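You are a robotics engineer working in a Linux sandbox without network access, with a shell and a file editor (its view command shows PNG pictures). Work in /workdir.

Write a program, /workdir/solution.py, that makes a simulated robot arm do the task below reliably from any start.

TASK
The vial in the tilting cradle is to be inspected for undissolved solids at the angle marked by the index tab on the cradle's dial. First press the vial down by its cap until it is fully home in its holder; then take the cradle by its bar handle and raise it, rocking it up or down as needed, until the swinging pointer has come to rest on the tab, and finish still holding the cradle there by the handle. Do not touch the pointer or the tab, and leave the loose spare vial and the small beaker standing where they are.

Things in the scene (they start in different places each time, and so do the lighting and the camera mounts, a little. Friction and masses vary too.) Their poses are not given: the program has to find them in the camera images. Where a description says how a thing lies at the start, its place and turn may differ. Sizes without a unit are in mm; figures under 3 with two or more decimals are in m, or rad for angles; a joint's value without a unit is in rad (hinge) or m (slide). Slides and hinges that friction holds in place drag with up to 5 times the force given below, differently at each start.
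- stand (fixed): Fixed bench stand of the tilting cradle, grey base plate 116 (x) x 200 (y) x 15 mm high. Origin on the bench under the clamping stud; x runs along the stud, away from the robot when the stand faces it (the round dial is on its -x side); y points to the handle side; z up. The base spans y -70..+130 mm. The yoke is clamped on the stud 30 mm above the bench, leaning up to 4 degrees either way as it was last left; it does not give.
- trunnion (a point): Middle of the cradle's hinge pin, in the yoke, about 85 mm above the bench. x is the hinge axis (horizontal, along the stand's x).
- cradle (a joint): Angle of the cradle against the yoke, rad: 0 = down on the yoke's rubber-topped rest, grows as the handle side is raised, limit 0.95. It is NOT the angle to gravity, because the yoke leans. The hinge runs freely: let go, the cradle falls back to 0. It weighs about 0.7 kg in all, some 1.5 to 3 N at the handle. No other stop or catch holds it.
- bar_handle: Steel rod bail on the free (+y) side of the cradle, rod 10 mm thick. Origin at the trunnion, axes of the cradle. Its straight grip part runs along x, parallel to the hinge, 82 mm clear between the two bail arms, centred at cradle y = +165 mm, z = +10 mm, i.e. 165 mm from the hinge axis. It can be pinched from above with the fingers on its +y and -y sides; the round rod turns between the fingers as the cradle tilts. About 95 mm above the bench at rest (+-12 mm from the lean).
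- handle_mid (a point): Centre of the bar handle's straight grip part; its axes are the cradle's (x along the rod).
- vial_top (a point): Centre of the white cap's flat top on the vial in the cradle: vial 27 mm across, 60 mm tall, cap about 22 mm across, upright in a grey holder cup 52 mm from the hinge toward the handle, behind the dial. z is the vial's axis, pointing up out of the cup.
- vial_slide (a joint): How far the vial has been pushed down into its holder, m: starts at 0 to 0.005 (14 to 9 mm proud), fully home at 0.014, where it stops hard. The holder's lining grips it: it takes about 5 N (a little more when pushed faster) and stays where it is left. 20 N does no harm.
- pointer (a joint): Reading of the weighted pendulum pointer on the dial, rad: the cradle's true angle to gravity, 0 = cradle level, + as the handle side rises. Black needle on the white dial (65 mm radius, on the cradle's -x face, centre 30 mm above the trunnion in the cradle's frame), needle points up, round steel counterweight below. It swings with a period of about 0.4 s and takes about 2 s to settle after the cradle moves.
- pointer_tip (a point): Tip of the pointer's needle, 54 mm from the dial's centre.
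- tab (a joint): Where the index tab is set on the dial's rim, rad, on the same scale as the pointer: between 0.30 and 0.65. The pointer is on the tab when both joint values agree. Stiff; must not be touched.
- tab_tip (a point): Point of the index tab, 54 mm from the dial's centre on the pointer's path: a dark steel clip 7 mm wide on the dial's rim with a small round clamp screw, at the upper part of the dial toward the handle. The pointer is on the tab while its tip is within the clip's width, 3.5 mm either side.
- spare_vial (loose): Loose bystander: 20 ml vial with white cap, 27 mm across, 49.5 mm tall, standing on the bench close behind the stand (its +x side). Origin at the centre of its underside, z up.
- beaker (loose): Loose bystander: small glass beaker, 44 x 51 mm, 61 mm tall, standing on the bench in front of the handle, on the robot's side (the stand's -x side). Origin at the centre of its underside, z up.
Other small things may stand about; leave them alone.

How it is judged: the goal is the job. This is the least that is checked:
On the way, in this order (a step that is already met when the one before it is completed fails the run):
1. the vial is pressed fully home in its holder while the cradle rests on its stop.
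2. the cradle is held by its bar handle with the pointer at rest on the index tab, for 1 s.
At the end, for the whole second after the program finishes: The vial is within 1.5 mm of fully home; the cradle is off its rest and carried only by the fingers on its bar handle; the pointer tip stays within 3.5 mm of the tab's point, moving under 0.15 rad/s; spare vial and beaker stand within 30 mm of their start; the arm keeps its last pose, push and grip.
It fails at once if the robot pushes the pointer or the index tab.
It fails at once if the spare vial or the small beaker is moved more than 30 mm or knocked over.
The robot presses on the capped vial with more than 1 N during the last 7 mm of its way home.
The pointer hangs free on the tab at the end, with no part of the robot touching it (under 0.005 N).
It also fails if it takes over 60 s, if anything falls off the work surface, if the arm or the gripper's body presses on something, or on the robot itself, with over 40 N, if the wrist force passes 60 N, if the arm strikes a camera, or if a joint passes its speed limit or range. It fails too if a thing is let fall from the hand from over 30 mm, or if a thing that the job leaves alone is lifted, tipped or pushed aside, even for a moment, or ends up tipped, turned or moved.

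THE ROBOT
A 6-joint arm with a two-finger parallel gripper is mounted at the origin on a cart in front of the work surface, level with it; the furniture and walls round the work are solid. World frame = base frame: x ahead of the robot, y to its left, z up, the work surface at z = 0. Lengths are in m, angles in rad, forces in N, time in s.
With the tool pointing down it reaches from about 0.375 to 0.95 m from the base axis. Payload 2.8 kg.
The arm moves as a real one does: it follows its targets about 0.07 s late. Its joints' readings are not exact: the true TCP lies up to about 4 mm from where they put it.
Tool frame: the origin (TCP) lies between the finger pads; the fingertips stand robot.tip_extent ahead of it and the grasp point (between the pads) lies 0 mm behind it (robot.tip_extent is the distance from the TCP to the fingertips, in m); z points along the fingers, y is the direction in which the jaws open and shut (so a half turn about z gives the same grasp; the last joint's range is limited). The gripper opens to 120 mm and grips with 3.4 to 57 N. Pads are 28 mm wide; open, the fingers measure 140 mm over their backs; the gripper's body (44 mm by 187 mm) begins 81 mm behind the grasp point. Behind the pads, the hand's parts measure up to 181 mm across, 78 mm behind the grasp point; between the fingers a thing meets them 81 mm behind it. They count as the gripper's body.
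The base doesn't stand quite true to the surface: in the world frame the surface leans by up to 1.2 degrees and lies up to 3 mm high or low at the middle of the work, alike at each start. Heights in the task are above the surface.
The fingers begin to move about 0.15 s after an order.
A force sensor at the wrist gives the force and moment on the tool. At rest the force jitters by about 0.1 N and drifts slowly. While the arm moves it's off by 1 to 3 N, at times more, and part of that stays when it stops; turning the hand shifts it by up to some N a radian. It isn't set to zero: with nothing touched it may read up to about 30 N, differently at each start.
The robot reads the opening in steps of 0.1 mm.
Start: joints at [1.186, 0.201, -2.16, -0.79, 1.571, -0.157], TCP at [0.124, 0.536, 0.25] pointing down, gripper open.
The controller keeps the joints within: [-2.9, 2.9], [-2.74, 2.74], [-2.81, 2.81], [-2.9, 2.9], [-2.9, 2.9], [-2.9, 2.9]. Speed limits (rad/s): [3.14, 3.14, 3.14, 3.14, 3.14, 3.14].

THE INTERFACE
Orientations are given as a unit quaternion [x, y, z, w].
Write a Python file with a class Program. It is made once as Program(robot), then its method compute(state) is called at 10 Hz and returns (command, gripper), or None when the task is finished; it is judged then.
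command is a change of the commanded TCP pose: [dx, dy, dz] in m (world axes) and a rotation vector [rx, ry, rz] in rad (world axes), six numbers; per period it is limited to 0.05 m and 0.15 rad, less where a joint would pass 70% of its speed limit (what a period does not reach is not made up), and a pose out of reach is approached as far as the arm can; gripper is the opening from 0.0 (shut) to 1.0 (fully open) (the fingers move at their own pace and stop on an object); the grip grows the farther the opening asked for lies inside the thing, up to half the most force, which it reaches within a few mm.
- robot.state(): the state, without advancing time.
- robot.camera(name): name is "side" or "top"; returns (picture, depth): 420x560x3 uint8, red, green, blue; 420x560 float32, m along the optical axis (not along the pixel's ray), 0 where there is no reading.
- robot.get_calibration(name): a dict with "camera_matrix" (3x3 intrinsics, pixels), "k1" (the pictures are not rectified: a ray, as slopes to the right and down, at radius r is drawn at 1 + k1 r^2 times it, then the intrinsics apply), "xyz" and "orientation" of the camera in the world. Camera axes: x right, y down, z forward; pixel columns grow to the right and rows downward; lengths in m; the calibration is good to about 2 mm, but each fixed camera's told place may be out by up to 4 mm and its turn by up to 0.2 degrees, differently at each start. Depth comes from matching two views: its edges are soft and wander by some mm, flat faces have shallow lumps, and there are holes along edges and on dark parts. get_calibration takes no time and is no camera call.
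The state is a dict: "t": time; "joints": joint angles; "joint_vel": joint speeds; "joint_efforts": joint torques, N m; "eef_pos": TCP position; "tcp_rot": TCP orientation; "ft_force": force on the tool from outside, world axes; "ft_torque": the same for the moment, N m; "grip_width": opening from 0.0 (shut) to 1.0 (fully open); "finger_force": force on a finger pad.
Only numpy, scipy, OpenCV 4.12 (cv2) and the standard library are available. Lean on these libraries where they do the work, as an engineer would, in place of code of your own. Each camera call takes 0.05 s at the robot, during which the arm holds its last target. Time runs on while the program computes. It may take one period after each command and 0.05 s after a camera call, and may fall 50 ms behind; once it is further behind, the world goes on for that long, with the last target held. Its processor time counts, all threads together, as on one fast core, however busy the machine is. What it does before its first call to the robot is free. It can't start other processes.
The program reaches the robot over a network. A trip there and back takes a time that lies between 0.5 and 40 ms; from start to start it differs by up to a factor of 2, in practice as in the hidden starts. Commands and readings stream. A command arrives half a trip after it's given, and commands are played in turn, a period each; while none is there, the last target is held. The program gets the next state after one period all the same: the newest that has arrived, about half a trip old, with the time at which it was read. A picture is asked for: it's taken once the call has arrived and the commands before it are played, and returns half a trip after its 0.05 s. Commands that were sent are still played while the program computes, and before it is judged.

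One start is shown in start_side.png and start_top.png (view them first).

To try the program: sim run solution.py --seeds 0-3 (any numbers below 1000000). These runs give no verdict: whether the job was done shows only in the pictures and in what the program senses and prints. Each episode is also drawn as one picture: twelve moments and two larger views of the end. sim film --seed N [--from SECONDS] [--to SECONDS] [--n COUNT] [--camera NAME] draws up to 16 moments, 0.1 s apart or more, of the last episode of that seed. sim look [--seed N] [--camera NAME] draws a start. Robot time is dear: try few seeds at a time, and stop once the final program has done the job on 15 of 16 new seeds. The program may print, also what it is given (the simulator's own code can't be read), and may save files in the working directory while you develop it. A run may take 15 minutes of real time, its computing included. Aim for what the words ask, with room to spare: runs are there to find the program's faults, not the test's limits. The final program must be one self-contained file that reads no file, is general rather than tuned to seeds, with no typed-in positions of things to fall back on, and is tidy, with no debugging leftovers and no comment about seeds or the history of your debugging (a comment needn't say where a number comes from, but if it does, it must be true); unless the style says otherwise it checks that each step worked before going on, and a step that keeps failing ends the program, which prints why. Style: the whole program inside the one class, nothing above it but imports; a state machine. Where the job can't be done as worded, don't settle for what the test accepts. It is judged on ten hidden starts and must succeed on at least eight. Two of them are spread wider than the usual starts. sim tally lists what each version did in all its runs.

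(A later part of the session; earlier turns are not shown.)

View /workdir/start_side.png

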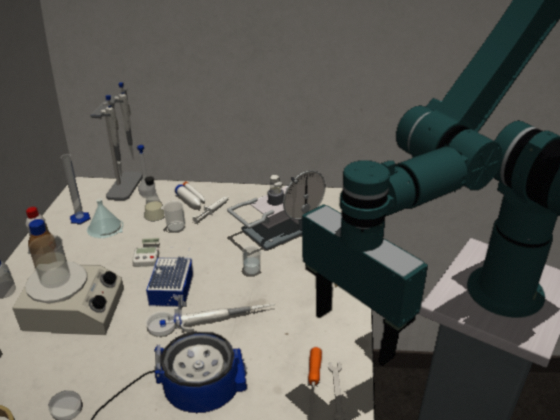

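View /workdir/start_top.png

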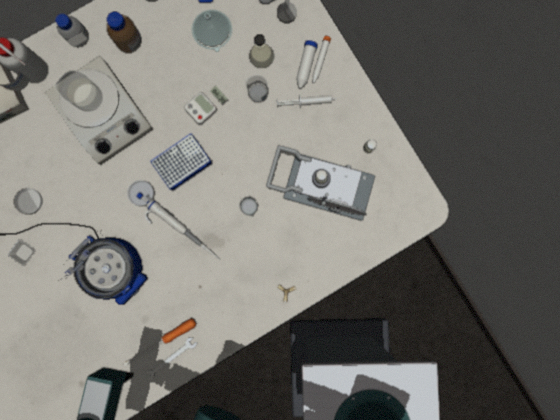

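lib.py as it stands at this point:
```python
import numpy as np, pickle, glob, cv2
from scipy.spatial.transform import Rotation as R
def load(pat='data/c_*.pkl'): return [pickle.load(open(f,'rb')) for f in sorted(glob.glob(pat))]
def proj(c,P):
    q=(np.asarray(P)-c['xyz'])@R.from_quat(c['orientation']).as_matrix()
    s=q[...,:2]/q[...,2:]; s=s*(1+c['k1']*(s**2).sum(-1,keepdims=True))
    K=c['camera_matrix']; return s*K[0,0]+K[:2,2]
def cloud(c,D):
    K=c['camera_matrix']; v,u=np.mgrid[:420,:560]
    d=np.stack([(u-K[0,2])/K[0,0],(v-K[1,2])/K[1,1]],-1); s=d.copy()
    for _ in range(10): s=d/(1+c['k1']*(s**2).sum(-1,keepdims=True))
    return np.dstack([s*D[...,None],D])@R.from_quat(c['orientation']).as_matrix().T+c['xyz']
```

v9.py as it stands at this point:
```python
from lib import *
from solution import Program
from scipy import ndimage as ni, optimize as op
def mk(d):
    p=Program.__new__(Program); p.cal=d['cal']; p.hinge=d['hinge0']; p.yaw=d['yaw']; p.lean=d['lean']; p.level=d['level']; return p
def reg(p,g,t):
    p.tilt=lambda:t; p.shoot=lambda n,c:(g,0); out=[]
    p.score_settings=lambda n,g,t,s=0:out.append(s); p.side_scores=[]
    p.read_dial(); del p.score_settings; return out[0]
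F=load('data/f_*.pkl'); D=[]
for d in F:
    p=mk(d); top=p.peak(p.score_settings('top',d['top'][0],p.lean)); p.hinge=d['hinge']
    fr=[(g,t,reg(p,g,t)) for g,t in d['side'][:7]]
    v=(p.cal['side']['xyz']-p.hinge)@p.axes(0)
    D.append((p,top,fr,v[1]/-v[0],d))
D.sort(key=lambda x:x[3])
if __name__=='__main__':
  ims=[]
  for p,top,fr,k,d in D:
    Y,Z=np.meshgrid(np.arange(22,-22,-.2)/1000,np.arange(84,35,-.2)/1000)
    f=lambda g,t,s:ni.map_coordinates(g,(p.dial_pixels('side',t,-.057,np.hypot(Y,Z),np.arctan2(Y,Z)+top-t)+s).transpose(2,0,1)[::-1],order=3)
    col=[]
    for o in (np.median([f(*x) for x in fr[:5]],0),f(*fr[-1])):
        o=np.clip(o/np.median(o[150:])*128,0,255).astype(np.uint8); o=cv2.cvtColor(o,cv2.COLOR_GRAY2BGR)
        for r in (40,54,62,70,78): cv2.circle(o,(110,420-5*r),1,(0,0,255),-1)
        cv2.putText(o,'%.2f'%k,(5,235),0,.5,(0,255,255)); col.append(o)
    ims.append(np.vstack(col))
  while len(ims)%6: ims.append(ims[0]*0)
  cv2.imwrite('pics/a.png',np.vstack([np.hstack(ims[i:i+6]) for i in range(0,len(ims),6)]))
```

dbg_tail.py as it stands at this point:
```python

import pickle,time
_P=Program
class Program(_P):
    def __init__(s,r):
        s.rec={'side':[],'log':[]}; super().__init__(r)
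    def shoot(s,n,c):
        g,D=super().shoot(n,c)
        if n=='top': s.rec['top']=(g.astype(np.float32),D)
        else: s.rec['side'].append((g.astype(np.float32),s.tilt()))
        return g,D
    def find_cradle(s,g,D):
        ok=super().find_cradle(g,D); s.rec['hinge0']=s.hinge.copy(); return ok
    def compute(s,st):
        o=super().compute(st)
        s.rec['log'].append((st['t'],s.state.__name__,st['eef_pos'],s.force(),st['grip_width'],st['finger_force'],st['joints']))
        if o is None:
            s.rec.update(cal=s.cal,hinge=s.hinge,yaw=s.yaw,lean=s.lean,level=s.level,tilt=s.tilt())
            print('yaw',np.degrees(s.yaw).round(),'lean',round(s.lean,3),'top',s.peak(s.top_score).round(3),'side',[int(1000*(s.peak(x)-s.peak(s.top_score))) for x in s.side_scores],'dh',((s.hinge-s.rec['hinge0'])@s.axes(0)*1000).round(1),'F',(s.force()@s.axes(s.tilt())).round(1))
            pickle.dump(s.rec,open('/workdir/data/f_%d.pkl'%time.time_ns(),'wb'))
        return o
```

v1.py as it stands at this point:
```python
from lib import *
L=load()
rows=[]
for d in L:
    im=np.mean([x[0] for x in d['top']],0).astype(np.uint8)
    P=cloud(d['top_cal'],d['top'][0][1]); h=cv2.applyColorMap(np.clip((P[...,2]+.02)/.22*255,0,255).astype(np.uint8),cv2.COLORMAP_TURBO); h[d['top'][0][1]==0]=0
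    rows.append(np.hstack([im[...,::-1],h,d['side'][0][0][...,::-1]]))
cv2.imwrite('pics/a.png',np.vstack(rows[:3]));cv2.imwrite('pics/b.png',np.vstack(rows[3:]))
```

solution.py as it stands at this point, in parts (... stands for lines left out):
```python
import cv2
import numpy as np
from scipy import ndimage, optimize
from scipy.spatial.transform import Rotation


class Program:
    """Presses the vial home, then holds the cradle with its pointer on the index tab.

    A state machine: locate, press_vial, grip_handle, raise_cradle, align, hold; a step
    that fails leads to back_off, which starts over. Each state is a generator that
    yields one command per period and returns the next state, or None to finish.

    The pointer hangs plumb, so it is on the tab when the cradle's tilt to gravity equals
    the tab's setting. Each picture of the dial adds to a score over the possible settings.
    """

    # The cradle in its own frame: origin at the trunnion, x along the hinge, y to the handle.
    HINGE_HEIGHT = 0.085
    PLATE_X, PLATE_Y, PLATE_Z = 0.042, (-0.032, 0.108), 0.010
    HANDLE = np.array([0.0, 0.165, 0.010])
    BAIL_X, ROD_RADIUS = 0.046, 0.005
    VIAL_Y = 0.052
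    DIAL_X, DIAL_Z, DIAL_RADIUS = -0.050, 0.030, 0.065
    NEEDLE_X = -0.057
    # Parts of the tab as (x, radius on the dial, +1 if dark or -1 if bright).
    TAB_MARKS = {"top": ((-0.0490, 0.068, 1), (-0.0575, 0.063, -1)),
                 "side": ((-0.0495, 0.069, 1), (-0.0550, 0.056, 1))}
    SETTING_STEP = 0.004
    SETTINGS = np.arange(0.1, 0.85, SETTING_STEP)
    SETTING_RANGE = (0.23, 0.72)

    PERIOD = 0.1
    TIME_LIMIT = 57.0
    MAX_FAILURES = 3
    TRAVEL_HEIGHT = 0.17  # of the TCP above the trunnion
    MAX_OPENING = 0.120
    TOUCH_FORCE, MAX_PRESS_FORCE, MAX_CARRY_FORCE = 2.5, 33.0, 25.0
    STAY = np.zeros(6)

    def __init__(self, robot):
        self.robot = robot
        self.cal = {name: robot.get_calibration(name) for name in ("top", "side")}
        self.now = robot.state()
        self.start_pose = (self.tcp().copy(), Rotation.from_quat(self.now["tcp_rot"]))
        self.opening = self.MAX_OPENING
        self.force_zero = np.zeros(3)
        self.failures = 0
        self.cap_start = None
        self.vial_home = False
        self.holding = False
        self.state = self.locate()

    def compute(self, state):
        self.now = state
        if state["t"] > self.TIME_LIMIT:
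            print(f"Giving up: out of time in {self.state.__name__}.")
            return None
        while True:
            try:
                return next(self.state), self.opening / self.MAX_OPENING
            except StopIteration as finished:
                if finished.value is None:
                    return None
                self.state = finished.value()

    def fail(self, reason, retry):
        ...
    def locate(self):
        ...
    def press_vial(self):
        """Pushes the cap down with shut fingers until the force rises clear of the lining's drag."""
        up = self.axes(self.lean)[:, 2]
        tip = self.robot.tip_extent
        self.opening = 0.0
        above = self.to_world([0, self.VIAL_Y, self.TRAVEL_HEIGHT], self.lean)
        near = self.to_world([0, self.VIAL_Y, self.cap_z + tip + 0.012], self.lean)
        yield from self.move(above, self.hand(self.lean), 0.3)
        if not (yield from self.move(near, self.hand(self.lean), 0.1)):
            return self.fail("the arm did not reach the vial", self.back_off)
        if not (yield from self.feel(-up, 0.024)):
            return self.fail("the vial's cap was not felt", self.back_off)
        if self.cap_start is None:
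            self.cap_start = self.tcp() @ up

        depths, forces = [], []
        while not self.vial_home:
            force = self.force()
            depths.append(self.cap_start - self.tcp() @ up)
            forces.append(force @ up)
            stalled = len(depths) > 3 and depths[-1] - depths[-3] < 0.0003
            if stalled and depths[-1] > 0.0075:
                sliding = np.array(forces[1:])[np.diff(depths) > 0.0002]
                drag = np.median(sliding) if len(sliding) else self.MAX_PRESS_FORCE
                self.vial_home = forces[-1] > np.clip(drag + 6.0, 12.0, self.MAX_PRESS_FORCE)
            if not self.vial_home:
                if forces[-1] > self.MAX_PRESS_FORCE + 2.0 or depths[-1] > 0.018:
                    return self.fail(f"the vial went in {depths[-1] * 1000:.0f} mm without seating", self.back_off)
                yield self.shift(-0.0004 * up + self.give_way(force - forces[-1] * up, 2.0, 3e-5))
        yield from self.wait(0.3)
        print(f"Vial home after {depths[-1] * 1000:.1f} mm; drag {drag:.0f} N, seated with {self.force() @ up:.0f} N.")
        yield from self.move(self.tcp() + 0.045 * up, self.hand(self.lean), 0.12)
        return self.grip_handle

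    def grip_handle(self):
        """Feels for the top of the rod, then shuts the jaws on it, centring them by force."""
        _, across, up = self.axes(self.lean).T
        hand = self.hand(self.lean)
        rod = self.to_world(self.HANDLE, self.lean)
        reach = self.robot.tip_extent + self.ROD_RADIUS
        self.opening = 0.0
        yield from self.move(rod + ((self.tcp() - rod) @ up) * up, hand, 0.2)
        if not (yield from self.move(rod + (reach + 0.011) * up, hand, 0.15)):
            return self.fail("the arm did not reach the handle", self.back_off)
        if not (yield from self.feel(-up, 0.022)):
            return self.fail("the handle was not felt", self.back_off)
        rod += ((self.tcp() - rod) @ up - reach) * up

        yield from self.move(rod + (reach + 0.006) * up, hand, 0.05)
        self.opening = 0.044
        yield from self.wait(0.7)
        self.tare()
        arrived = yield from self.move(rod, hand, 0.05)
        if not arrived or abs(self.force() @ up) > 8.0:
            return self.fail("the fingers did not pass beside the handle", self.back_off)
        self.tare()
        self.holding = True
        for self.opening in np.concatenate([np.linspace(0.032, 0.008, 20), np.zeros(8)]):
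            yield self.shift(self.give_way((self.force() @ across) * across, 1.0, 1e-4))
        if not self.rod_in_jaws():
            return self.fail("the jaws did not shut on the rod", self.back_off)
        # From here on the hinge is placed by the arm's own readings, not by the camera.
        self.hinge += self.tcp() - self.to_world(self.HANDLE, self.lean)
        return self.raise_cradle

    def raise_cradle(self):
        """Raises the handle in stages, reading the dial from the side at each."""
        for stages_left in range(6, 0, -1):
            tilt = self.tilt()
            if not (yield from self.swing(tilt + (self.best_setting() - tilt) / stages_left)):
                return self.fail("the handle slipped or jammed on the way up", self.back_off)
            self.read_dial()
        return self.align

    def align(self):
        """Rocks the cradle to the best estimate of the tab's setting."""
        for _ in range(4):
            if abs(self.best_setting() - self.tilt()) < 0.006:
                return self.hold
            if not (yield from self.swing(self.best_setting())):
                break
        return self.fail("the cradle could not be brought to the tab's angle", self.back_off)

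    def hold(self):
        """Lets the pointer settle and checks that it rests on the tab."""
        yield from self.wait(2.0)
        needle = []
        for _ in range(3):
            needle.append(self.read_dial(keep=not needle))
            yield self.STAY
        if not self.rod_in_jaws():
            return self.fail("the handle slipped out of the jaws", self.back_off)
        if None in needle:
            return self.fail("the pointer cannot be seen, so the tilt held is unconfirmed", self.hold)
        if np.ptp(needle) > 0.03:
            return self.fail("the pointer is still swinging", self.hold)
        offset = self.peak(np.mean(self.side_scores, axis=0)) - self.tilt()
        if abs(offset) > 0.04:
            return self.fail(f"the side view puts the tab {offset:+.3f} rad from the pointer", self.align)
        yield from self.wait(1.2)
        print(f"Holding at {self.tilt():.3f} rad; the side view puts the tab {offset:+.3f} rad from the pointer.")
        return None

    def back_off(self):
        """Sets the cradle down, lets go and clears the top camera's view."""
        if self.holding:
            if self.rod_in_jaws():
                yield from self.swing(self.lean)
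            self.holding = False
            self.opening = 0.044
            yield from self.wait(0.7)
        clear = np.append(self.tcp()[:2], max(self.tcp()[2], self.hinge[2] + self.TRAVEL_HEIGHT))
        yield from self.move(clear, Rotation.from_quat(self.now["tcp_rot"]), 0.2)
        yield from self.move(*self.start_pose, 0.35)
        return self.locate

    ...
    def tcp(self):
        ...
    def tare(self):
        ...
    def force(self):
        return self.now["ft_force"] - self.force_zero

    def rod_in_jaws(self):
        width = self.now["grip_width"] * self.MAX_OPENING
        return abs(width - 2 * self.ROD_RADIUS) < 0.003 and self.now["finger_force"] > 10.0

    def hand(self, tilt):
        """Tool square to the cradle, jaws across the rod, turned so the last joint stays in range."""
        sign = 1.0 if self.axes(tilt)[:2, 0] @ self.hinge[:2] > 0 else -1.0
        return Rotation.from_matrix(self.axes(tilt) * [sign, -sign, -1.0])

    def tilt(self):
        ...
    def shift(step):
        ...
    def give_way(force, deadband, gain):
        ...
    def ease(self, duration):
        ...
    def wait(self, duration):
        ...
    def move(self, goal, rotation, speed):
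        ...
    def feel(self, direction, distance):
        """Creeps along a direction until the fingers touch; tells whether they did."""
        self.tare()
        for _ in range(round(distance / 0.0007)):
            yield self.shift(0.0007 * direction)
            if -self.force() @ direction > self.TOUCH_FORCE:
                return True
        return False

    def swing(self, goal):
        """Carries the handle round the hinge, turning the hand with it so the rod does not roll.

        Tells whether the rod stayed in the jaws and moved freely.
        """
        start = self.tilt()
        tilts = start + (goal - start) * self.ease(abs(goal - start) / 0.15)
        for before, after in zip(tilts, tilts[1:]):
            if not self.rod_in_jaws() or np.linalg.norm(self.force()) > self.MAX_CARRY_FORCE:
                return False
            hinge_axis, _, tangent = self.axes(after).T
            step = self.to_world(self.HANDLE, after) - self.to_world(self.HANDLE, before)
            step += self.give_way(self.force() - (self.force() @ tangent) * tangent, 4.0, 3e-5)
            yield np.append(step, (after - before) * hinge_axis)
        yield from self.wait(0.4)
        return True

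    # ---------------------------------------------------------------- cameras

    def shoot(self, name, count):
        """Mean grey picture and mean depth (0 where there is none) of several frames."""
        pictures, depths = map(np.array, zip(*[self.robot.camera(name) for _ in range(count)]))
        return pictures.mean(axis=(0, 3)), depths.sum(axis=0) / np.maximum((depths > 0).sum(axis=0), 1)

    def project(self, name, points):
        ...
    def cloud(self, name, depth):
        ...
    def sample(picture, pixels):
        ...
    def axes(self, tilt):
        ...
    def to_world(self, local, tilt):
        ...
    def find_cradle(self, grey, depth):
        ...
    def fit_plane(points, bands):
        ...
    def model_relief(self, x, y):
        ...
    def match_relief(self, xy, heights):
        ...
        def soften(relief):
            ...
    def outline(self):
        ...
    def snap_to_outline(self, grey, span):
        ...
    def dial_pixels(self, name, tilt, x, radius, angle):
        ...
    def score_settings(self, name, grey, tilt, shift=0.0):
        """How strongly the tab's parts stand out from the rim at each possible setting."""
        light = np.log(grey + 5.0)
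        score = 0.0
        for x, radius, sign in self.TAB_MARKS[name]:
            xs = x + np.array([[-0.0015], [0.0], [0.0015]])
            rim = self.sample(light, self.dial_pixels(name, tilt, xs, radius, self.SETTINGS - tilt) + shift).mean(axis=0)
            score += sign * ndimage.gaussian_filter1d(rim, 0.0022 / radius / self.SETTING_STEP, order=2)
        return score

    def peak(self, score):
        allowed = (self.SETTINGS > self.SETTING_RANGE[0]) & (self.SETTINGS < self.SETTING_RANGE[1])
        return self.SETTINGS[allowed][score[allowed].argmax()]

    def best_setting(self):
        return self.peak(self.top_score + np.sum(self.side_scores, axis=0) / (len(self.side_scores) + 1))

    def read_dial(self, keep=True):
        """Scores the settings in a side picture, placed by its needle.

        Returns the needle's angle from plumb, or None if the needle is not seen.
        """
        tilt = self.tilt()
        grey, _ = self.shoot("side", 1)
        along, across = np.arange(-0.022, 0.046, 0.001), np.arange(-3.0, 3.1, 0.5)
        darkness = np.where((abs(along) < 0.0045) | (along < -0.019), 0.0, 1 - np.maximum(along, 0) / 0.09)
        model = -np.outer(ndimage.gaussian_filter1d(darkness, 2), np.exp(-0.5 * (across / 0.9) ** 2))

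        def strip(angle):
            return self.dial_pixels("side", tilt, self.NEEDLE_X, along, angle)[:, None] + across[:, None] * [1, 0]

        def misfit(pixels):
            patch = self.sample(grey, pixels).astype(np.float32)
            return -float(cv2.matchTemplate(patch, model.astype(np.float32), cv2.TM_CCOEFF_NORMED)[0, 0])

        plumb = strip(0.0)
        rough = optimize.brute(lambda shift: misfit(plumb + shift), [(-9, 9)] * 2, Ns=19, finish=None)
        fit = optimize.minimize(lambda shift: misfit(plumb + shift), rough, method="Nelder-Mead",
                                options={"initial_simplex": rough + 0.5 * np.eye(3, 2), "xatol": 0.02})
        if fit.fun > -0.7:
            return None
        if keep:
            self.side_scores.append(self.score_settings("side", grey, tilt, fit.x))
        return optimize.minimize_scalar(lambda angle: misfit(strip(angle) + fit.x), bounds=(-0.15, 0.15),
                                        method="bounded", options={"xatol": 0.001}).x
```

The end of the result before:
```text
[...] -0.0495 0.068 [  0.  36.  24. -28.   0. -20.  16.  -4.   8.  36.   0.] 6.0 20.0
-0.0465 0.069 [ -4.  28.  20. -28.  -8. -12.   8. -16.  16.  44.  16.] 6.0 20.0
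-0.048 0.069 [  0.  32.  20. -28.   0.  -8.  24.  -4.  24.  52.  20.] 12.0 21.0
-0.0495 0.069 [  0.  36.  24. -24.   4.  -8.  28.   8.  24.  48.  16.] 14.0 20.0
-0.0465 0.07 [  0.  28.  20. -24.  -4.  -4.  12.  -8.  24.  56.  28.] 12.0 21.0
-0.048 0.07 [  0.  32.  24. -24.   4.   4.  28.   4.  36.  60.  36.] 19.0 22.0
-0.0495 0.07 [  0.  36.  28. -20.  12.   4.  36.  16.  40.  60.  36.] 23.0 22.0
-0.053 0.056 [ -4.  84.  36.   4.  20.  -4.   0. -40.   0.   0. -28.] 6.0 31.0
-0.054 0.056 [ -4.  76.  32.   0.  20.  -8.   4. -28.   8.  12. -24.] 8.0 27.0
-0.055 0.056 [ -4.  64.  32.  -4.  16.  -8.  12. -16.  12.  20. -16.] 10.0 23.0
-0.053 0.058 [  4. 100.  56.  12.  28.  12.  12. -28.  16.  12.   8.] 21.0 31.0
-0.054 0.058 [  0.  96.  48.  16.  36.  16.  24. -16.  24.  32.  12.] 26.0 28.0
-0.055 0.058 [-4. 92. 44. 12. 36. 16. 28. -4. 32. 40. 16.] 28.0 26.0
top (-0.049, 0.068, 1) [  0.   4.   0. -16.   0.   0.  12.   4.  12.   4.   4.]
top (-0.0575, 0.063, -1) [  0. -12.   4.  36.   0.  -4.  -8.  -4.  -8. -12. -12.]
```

```bash
cd /workdir; python3 - <<'E'
s=open('solution.py').read()
def rep(a,b):
    global s
    assert s.count(a)==1,a
    s=s.replace(a,b)
def between(a,b,new):
    global s
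    i=s.index(a); j=s.index(b,i); s=s[:i]+new+s[j:]
between("    A state machine:","    The pointer hangs plumb",'''    A state machine: locate, press_vial, grip_handle, raise_cradle, align, hold. A failed
    step is retried, by way of let_go (grip again) or back_off (look again). Each state is a
    generator that yields one command per period and returns the next state, or None to finish.

''')
between("    # Parts of the tab","    SETTING_STEP",'''    # Parts of the tab as (x, radius on the dial, weight: positive if dark, negative if bright).
    TAB_MARKS = {"top": ((-0.0485, 0.068, 1.0), (-0.0575, 0.063, -0.7)),
                 "side": ((-0.0485, 0.068, 1.0), (-0.0540, 0.056, 0.4))}
    TOP_UNCERTAINTY = 0.02
''')
rep("depths[-1] > 0.0075","depths[-1] > 0.007")
rep("        self.holding = False\n        self.state","        self.state")
rep("        self.holding = True\n","")
rep('''"the jaws did not shut on the rod", self.back_off''','''"the jaws did not shut on the rod", self.let_go''')
rep('''on the way up", self.back_off''','''on the way up", self.let_go''')
rep('''out of the jaws", self.back_off''','''out of the jaws", self.let_go''')
between("    def align(self)","    def hold(self)",'''    def align(self):
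        """Creeps up or down to the tab's setting, on feedback because the arm's joints stick."""
        goal = self.best_setting()
        for _ in range(50):
            tilt = self.tilt()
            if abs(goal - tilt) < 0.007 or not self.carrying():
                break
            yield self.arc_step(tilt, tilt + np.sign(goal - tilt) * 0.002)
        yield from self.wait(0.4)
        if not self.carrying():
            return self.fail("the handle slipped or jammed near the tab", self.let_go)
        if abs(goal - self.tilt()) > 0.018:
            return self.fail("the cradle did not come to the tab's angle", self.align)
        return self.hold

''')
rep("""        yield from self.wait(2.0)
""","""        yield from self.wait(1.8)
""")
rep("""        if abs(offset) > 0.04:
""","""        if abs(offset) > 0.02 + 1.5 * self.side_uncertainty():
""")
rep("offset = self.peak(np.mean(self.side_scores, axis=0)) - self.tilt()","offset = self.peak(np.mean(self.side_scores, axis=0), self.tilt(), 0.15) - self.tilt()")
between("    def back_off(self)","        clear = np.append",'''    def let_go(self):
        """Sets the cradle down and takes the fingers off the handle."""
        if self.rod_in_jaws() and not (yield from self.swing(self.lean)):
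            print("Giving up: the cradle cannot be set down.")
            return None
        self.opening = self.RELEASE_OPENING
        yield from self.wait(0.7)
        yield from self.move(self.tcp() + [0, 0, 0.04], self.hand(self.tilt()), 0.1)
        return self.grip_handle

    def back_off(self):
        """Lifts the empty hand and clears the top camera's view."""
''')
rep("        self.opening = 0.044\n","        self.opening = self.RELEASE_OPENING\n")
rep("    MAX_OPENING = 0.120\n","    MAX_OPENING, RELEASE_OPENING = 0.120, 0.044\n")
rep("    def hand(self, tilt)",'''    def carrying(self):
        """Whether the rod is in the jaws and moves freely."""
        return self.rod_in_jaws() and np.linalg.norm(self.force()) < self.MAX_CARRY_FORCE

    def hand(self, tilt)''')
rep("if -self.force() @ direction > self.TOUCH_FORCE:",'''if -self.force() @ direction > self.TOUCH_FORCE and self.now["finger_force"] > 0.5:''')
rep("""                return True
        return False
""","""                return True
            if np.linalg.norm(self.force()) > self.MAX_CARRY_FORCE:
                break
        return False
""")
between("    def swing(self","    # ---------------------------------------------------------------- cameras",'''    def arc_step(self, before, after):
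        """Carries the handle round the hinge, turning the hand with it so the rod does not roll."""
        hinge_axis, _, tangent = self.axes(after).T
        strain = self.force() - (self.force() @ tangent) * tangent
        step = self.to_world(self.HANDLE, after) - self.to_world(self.HANDLE, before)
        return np.append(step + self.give_way(strain, 4.0, 3e-5), (after - before) * hinge_axis)

    def swing(self, goal):
        """Swings the cradle to a tilt; tells whether it was carried all the way."""
        start = self.tilt()
        tilts = start + (goal - start) * self.ease(abs(goal - start) / 0.15)
        for before, after in zip(tilts, tilts[1:]):
            if not self.carrying():
                return False
            yield self.arc_step(before, after)
        yield from self.wait(0.4)
        return True

''')
rep("for x, radius, sign in","for x, radius, weight in"); rep("score += sign *","score += weight *")
between("    def peak(self","    def read_dial",'''    def peak(self, score, middle, span):
        allowed = abs(self.SETTINGS - middle) < span
        return self.SETTINGS[allowed][score[allowed].argmax()]

    def side_uncertainty(self):
        """Expected error of the side view's reading, which grows as the dial turns edge-on."""
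        x, y, _ = (self.cal["side"]["xyz"] - self.hinge) @ self.axes(0.0)
        return np.hypot(0.01, 0.012 * y / max(-x, 0.01))

    def best_setting(self):
        """Both views pick out the tab together; their readings of it are then weighed."""
        if not self.side_scores:
            return self.peak(self.top_score, *self.SETTING_WINDOW)
        side_score = np.mean(self.side_scores, axis=0)
        rough = self.peak(self.top_score + side_score, *self.SETTING_WINDOW)
        readings = [self.peak(score, rough, 0.06) for score in (self.top_score, side_score)]
        return np.average(readings, weights=[self.TOP_UNCERTAINTY ** -2, self.side_uncertainty() ** -2])

''')
rep("    SETTING_RANGE = (0.23, 0.72)\n","    SETTING_WINDOW = (0.475, 0.245)  # middle and half-width: the tab's range with a margin\n")
rep("""        tilt = self.tilt()
        grey, _ = self.shoot("side", 1)""","""        if self.side_uncertainty() > 0.08:
            return None
        tilt = self.tilt()
        grey, _ = self.shoot("side", 1)""")
open('solution.py','w').write(s)
t=open('dbg_tail.py').read().replace("s.peak(s.top_score)","s.peak(s.top_score,*s.SETTING_WINDOW)").replace("s.peak(x)","s.peak(x,*s.SETTING_WINDOW)")
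t=t.replace("'dh'","'goal',round(s.best_setting(),3),'su',round(s.side_uncertainty(),3),'dh'").replace("data/f_","data/g_")
open('dbg_tail.py','w').write(t)
E
cat solution.py dbg_tail.py > dbg.py; sim run dbg.py --seeds 13-13| grep -v drawn;  sim run dbg.py --seeds 18-22 | grep -v drawn
```

```text
seed 13: ran (36.27 s, 0.68 s of it while the program computed)
  peaks (forces smoothed over 0.04 s; joint_speed as a share of its limit): {'wrist_N': 21.3, 'joint_speed': 0.16}
  printed:
    Vial home after 11.0 mm; drag 12 N, seated with 20 N.
    Holding at 0.652 rad; the side view puts the tab -0.004 rad from the pointer.
    yaw -14.0 lean -0.051 top 0.652 side [8, -4, 4, 0, -36, -28, -24] goal 0.649 su 0.014 dh [ 0.2  2.1 -2.5] F [-2.6 -6.9 -0.2]
1 run
seed 18: ran (30.7 s, 0.74 s of it while the program computed)
  peaks (forces smoothed over 0.04 s; joint_speed as a share of its limit): {'wrist_N': 20.54, 'joint_speed': 0.18}
  printed:
    Vial home after 10.9 mm; drag 10 N, seated with 19 N.
    Holding at 0.509 rad; the side view puts the tab -0.001 rad from the pointer.
    yaw -5.0 lean 0.068 top 0.504 side [12, 24, 12, 20, -44, -40, -28] goal 0.506 su 0.017 dh [-0.3 -2.1  8.9] F [-1.5  5.7 -0.6]
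seed 19: ran (33.68 s, 0.73 s of it while the program computed)
  peaks (forces smoothed over 0.04 s; joint_speed as a share of its limit): {'wrist_N': 22.47, 'joint_speed': 0.16}
  printed:
    Vial home after 10.2 mm; drag 12 N, seated with 21 N.
    Holding at 0.558 rad; the side view puts the tab -0.010 rad from the pointer.
    yaw -25.0 lean -0.023 top 0.564 side [-20, -8, -8, -4, -24, -24, -20] goal 0.552 su 0.012 dh [ 1.6 -3.   4.3] F [ 3.8  5.2 -0.2]
seed 20: ran (31.92 s, 0.71 s of it while the program computed)
  peaks (forces smoothed over 0.04 s; joint_speed as a share of its limit): {'wrist_N': 17.29, 'joint_speed': 0.19}
  printed:
    Vial home after 13.6 mm; drag 6 N, seated with 15 N.
    Holding at 0.320 rad; the side view puts the tab +0.016 rad from the pointer.
    yaw -11.0 lean -0.017 top 0.3 side [28, 24, 48, 40, 28, 36, 36] goal 0.321 su 0.017 dh [0.9 7.7 4.5] F [ 1.2 -6.  -2. ]
seed 21: ran (35.05 s, 0.68 s of it while the program computed)
  peaks (forces smoothed over 0.04 s; joint_speed as a share of its limit): {'wrist_N': 21.93, 'joint_speed': 0.18}
  printed:
    Vial home after 12.0 mm; drag 11 N, seated with 20 N.
    Holding at 0.639 rad; the side view puts the tab +0.005 rad from the pointer.
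    yaw -18.0 lean 0.007 top 0.632 side [8, 12, 12, 16, 24, 12, 12] goal 0.64 su 0.014 dh [ 0.6 -2.6  0.2] F [-3.6  1.6 -0.8]
seed 22: ran (36.73 s, 0.68 s of it while the program computed)
  peaks (forces smoothed over 0.04 s; joint_speed as a share of its limit): {'wrist_N': 23.41, 'joint_speed': 0.18}
  printed:
    Vial home after 9.9 mm; drag 12 N, seated with 21 N.
    Holding at 0.652 rad; the side view puts the tab +0.004 rad from the pointer.
    yaw -20.0 lean -0.011 top 0.64 side [24, 24, 12, 0, 12, 8, 16] goal 0.651 su 0.013 dh [ 0.8  3.4 -3.1] F [-3.3 -1.  -0.5]
5 run
```

```bash
cd /workdir; cat > v11.py <<'E'
from lib import *
from v9 import mk
import sys
rows=[]
for d in load('data/g_*.pkl'):
    p=mk(d); p.hinge=d['hinge']; r=[]
    for g,t in d['side'][1:7]:
        u,v=p.dial_pixels('side',t,-.057,.045,0.).astype(int); c=g[v-20:v+20,u-20:u+20]
        o=cv2.resize(np.clip(c/np.median(c)*110,0,255).astype(np.uint8),(280,280),interpolation=cv2.INTER_CUBIC); cv2.putText(o,'%.0f %.2f'%(np.degrees(p.yaw),t),(5,270),0,.5,255); r.append(o)
    rows.append(np.hstack(r))
cv2.imwrite('pics/a.png',np.vstack(rows))
E
python3 v11.py
```

View /workdir/pics/a.png

```text
Traceback (most recent call last):
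  File "/workdir/v11.py", line 2, in <module>
    from v9 import mk
  File "/workdir/v9.py", line 12, in <module>
    p=mk(d); top=p.peak(p.score_settings('top',d['top'][0],p.lean)); p.hinge=d['hinge']
                 ~~~~~~^^^^^^^^^^^^^^^^^^^^^^^^^^^^^^^^^^^^^^^^^^^^
TypeError: Program.peak() missing 2 required positional arguments: 'middle' and 'span'
```

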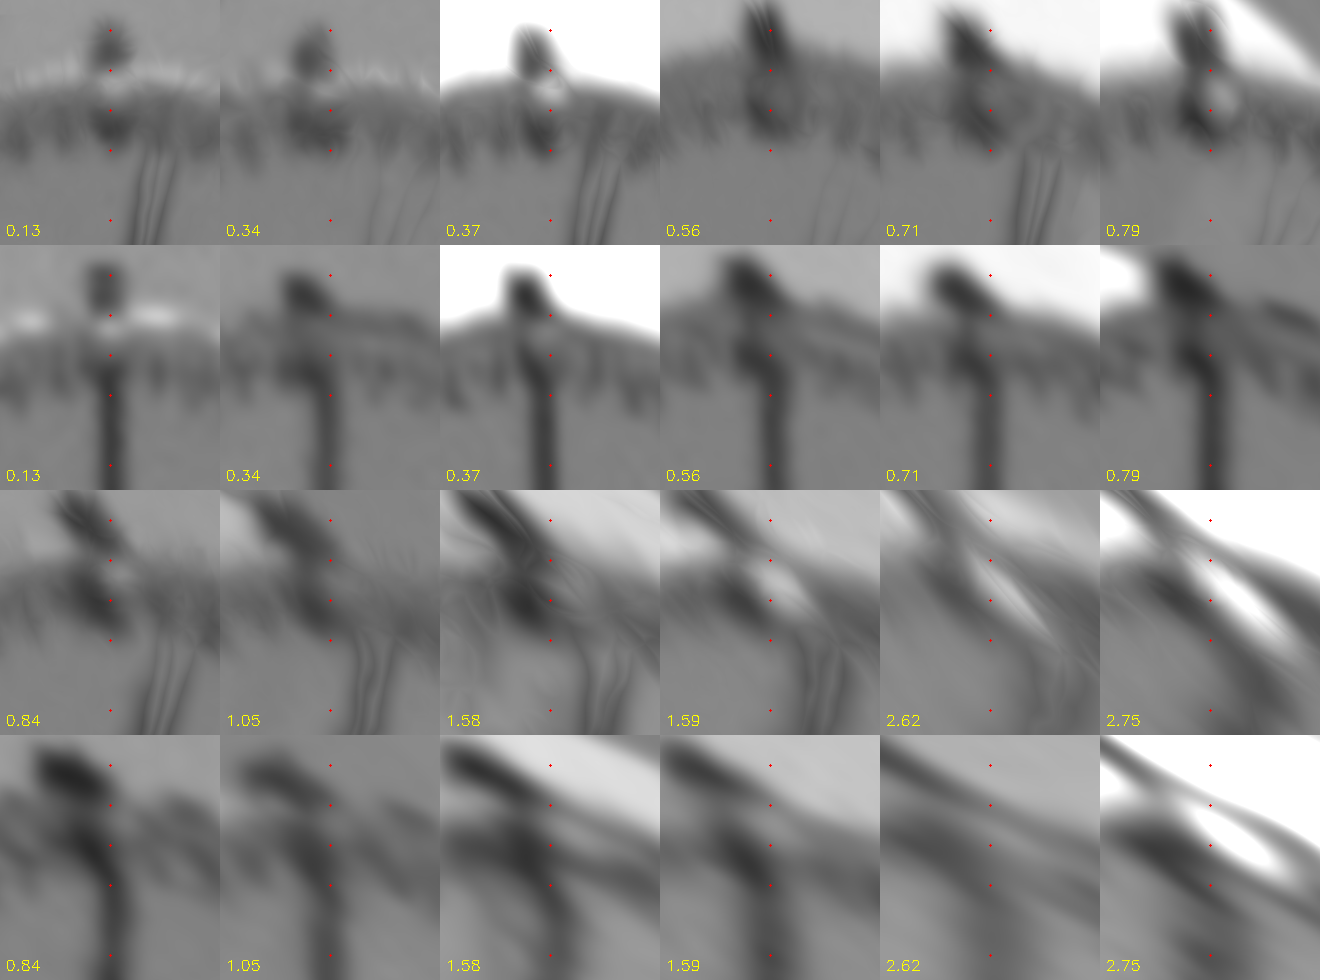

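```bash
cd /workdir; cat >> lib.py <<'E'
def mkp(d):
    from solution import Program
    p=Program.__new__(Program); p.cal=d['cal']; p.hinge=d['hinge0']; p.yaw=d['yaw']; p.lean=d['lean']; p.level=d['level']; return p
E
sed -i '/from v9/d; s/mk(d)/mkp(d)/' v11.py; python3 v11.py
```

View /workdir/pics/a.png

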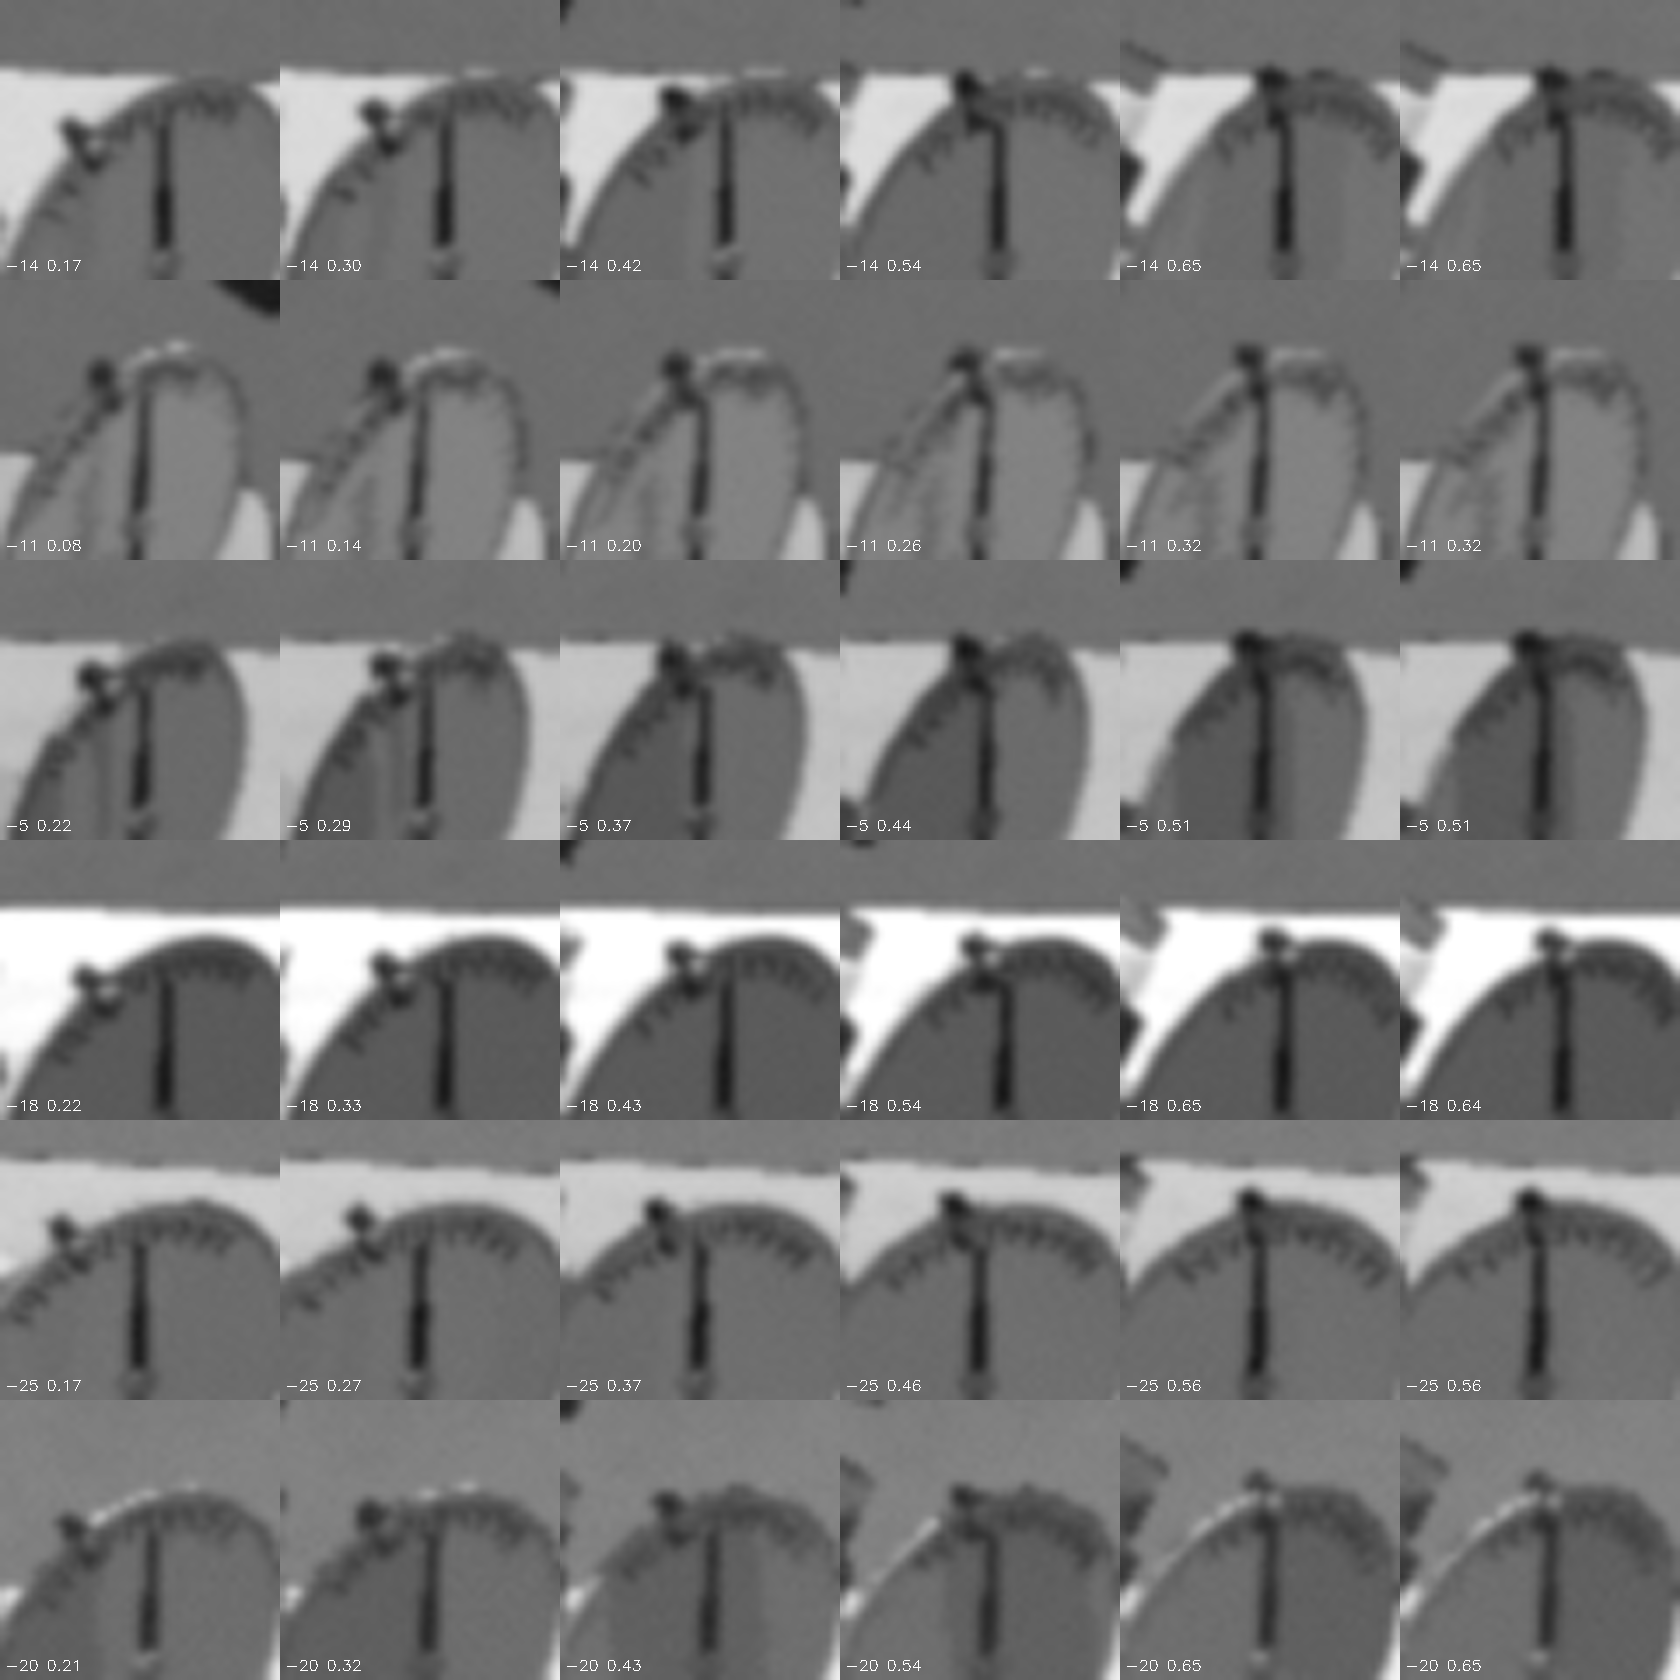

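```bash
cd /workdir; cat > v12.py <<'E'
from lib import *
np.set_printoptions(linewidth=220,suppress=True,precision=1)
def reg(p,g,t):
    p.tilt=lambda:t; p.shoot=lambda n,c:(g,0); out=[]
    p.score_settings=lambda n,g,t,s=0:out.append(s); p.side_scores=[]
    p.read_dial(); del p.score_settings; return out[0]
D=[]
for d in load('data/[fg]_*.pkl'):
    if d['log'][-1][0]>55: continue
    p=mkp(d); top=p.peak(p.score_settings('top',d['top'][0],p.lean),.475,.245); p.hinge=d['hinge']
    D.append((p,top,[(g,t,reg(p,g,t)) for g,t in d['side'][:7]],p.side_uncertainty()))
D.sort(key=lambda x:x[3]); print(np.array([x[3]*1000 for x in D]))
print('max shift',max(abs(f[2]).max() for x in D for f in x[2]))
for c in (9,1.5,1.2,1.0,.9):
    E=[];M=[]
    for p,top,fr,su in D:
        S=[]
        for g,t,s in fr:
            face=np.median(p.sample(g,p.dial_pixels('side',t,-.053,.035,np.linspace(-3,3,40))+s))
            S.append(p.score_settings('side',np.minimum(g,c*face),t,s))
        E.append([p.peak(x,.475,.245)-top for x in S]); M.append(p.peak(np.mean(S,0),.475,.245)-top)
    E=np.array(E)*1e3;M=np.array(M)*1e3
    print(c,'within',E.std(1).round(),E.std(1).mean().round(1),'\n   ',M,M.mean().round(1),M.std().round(1))
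E
python3 v12.py
```

```text
[10.1 10.8 10.9 11.9 12.1 13.2 13.4 13.7 13.8 14.2 16.1 16.6 17.4 21.4 21.6 33.  34.5]
max shift 5.430231094360352
9 within [ 7.  8.  6.  8.  4.  9.  8. 16.  5.  4. 11.  8. 28. 22.  9. 17.  8.] 10.4 
    [  0.  32.  20. -16. -24.  -4.  16.  -4.  12. -20.   8.  36.   4.  -8.   8.  36.   0.] 5.6 17.7
1.5 within [ 7.  8.  6.  7.  4.  9.  8. 16.  4.  4. 11.  8. 27. 22.  9. 17.  6.] 10.1 
    [  0.  32.  20. -16. -24.  -4.  16.  -4.  12. -20.   8.  36.   4.  -8.   8.  36.   0.] 5.6 17.7
1.2 within [ 7.  8.  6.  7.  3.  9.  8. 17.  5.  4. 11.  8. 27. 23.  9. 17.  9.] 10.4 
    [  0.  32.  20. -16. -24.  -4.  16.  -8.  12. -20.   8.  36.   0.  -8.   8.  36.   4.] 5.4 17.9
1.0 within [ 7.  7.  8.  7.  4. 10.  8. 18.  6.  6. 10.  8. 26. 23.  9. 16.  8.] 10.6 
    [  0.  32.  24. -16. -24.  -4.  12.  -8.  16. -20.   4.  36.   0.  -8.   4.  36.   4.] 5.2 18.1
0.9 within [ 8.  9.  8.  9.  3. 11. 10. 19.  6.  5.  9.  8. 26. 23. 10. 15. 11.] 11.1 
    [  0.  32.  24. -16. -24.  -4.  12.  -8.  16. -20.   4.  36.   0.  -8.   4.  36.   4.] 5.2 18.1
```

```bash
cd /workdir; python3 - <<'E'
s=open('v12.py').read(); s=s[:s.index('for c in (9')]
s+='''
for p,top,fr,su in D:
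    sh=np.array([f[2] for f in fr]); e=np.array([p.peak(p.score_settings('side',*f),.475,.245)-top for f in fr])*1e3
    med=np.median(sh,0); e2=np.array([p.peak(p.score_settings('side',f[0],f[1],med),.475,.245)-top for f in fr])*1e3
    print(round(su*1e3),'du',sh[:,0]-med[0],'dv',sh[:,1]-med[1],e,e2)
'''
open('v13.py','w').write(s)
E
python3 v13.py
```

```text
[10.1 10.8 10.9 11.9 12.1 13.2 13.4 13.7 13.8 14.2 16.1 16.6 17.4 21.4 21.6 33.  34.5]
max shift 5.430231094360352
10 du [-0.1 -0.   0.   0.1 -0.   0.   0. ] dv [ 0.1  0.1 -0.  -0.   0.1  0.  -0. ] [-12.   4.  -4.   0.  12.  -4.   0.] [-8.  8. -4.  0. 12. -4.  0.]
11 du [ 0.2  0.   0.   0.  -0.  -0.  -0. ] dv [ 0.  -0.7 -0.4 -0.4  0.1  0.2  0.1] [36. 40. 48. 36. 24. 24. 28.] [28. 24. 40. 28. 28. 28. 28.]
11 du [-0.   0.  -0.1  0.   0.   0.  -0.1] dv [ 0.1  0.2 -0.5 -0.7 -0.4  0.   0. ] [16. 16. 28. 32. 28. 20. 20.] [16. 16. 20. 20. 24. 20. 20.]
12 du [ 0.1  0.1  0.   0.  -0.  -0.  -0. ] dv [ 0.2 -0.3 -0.4 -0.4  0.   0.3  0.2] [-20.  -8.  -8.  -4. -24. -24. -20.] [-20. -20. -16. -12. -24. -20. -16.]
12 du [ 0.1 -0.  -0.   0.   0.   0.  -0. ] dv [-0.   0.1  0.  -0.1 -0.2  0.   0. ] [-28. -28. -24. -20. -20. -20. -20.] [-32. -28. -20. -24. -24. -20. -20.]
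13 du [ 0.1  0.  -0.1  0.1  0.  -0.  -0. ] dv [-0.4 -0.3  0.4 -0.   0.2  0.   0. ] [  8.   4. -20.   0. -12.  -8.  -8.] [-8. -4. -8. -4. -8. -4. -4.]
13 du [ 0.   0.  -0.2 -0.  -0.   0.1  0.1] dv [-0.1 -0.2  0.5  0.4  0.3  0.  -0. ] [24. 24. 12.  0. 12.  8. 16.] [20. 20. 24.  8. 20.  4. 12.]
14 du [ 0.2  0.   0.  -0.  -0.1 -0.   0. ] dv [-0.3  0.  -0.2 -0.4  0.5  0.5  0.5] [  8.  -4.   4.   0. -36. -28. -24.] [ -4.  -4.  -4. -12. -20. -12.  -8.]
14 du [ 0.  0. -0. -0.  0.  0. -0.] dv [-0.1 -0.1  0.   0.  -0.2  0.   0. ] [ 8. 12. 12. 16. 24. 12. 12.] [ 8. 12. 12. 16. 20. 12. 12.]
14 du [-0. -0.  0.  0. -0.  0.  0.] dv [-0.1  0.1  0.1  0.1 -0.   0.  -0.1] [-12. -24. -16. -24. -20. -24. -20.] [-16. -24. -12. -20. -20. -24. -24.]
16 du [ 0.1  0.   0.  -0.   0.  -0.  -0. ] dv [-0.   0.1 -0.   0.   0.2 -0.1  0. ] [  8.  12.  20.   0. -16.  12.   4.] [  8.  12.  16.   0. -12.   8.   4.]
17 du [ 0.  0.  0.  0. -0. -0. -0.] dv [ 0.2  0.  -0.2 -0.4 -0.1  0.1  0.1] [28. 24. 48. 40. 28. 36. 36.] [32. 24. 40. 24. 24. 40. 40.]
17 du [-0.   0.  -0.1  0.  -0.2  0.1  0.1] dv [ 0.  -0.3 -0.1 -0.5  0.8  0.9  0.9] [ 12.  24.  12.  20. -44. -40. -28.] [ 12.  16.  12.  12. -12.  -8.  -4.]
21 du [-0.2 -0.   0.2  0.1  0.  -0.   0. ] dv [ 1.3  1.4 -0.2 -0.3  0.2 -0.   0. ] [-32. -36.  24.  16.   4.  12.  12.] [12.  4. 12.  0. 12. 12. 12.]
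22 du [-0.  0. -0.  0. -0.  0.  0.] dv [ 0.2  0.   0.   0.2 -0.1 -0.1 -0.1] [16. 16.  4. -4. 12. -4. -4.] [ 24.  16.   8.   8.   8.  -8. -12.]
33 du [ 0.2  0.1  0.   0.  -0.  -0.  -0. ] dv [-0.3 -0.1  0.5  0.   0.2 -0.   0. ] [52. 48. 20. 24.  4. 48. 44.] [40. 44. 44. 24. 20. 44. 44.]
34 du [ 0.1  0.  -0.1 -0.  -0.   0.   0. ] dv [ 0.2 -0.1  0.2  0.1  0.  -0.2 -0.2] [ 12.   8.  -4.  -8. -12.  -8.  -8.] [ 20.   0.   8.   0. -12. -20. -20.]
```

```bash
cd /workdir; python3 - <<'E'
s=open('solution.py').read()
def rep(a,b):
    global s
    assert s.count(a)==1,a
    s=s.replace(a,b)
rep("""self.lean)
        self.side_scores = []
""","""self.lean)
""")
rep("""        return self.raise_cradle
""","""        self.side_views = []
        return self.raise_cradle
""")
rep("""        self.vial_home = False
        self.state""","""        self.vial_home = False
        self.side_views = []
        self.state""")
rep("self.peak(np.mean(self.side_scores, axis=0), self.tilt(), 0.15)","self.peak(self.side_score(), self.tilt(), 0.15)")
rep("if not self.side_scores:","if not self.side_views:")
rep("side_score = np.mean(self.side_scores, axis=0)","side_score = self.side_score()")
rep("    def best_setting(self):",'''    def side_score(self):
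        """Mean score of the side pictures.

        They share one vertical shift, as shadows on the needle's hub upset a single picture's.
        """
        down = np.median([shift[1] for _, _, shift in self.side_views])
        return np.mean([self.score_settings("side", grey, tilt, [shift[0], down])
                        for grey, tilt, shift in self.side_views], axis=0)

    def best_setting(self):''')
rep('self.side_scores.append(self.score_settings("side", grey, tilt, fit.x))','self.side_views.append((grey, tilt, fit.x))')
rep('"""Scores the settings in a side picture, placed by its needle.','"""Takes a side picture and finds the dial\'s exact place in it from the needle.')
rep("""        for self.opening in np.concatenate([np.linspace(0.032, 0.008, 20), np.zeros(8)]):
""","""        for opening in np.concatenate([np.linspace(0.032, 0.008, 20), np.zeros(8)]):
            self.opening = opening
""")
assert 'side_scores' not in s
open('solution.py','w').write(s)
E
cat solution.py - > fault1.py <<'E'
_P=Program
class Program(_P):
    def feel(s,d,x):
        if not s.failures: return False
        return (yield from super().feel(d,x))
E
cat solution.py - > fault2.py <<'E'
_P=Program
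class Program(_P):
    def carrying(s):
        return super().carrying() and (s.failures>0 or s.tilt()<.25)
E
sim run fault1.py --seeds 23-23; sim run fault2.py --seeds 24-24
```

```text
seed 23: ran (45.4 s, 0.97 s of it while the program computed)
  peaks (forces smoothed over 0.04 s; joint_speed as a share of its limit): {'wrist_N': 24.35, 'joint_speed': 0.19}
  printed:
    Trying again: the vial's cap was not felt.
    Vial home after 13.1 mm; drag 12 N, seated with 23 N.
    Holding at 0.598 rad; the side view puts the tab +0.002 rad from the pointer.
seed 23 drawn, picture: /workdir/pics/film_41_23.png
1 run
seed 24: ran (47.81 s, 0.89 s of it while the program computed)
  peaks (forces smoothed over 0.04 s; joint_speed as a share of its limit): {'wrist_N': 23.72, 'joint_speed': 0.18}
  printed:
    Vial home after 9.8 mm; drag 12 N, seated with 22 N.
    Trying again: the handle slipped or jammed on the way up.
    Holding at 0.512 rad; the side view puts the tab -0.008 rad from the pointer.
seed 24 drawn, picture: /workdir/pics/film_42_24.png
1 run
```

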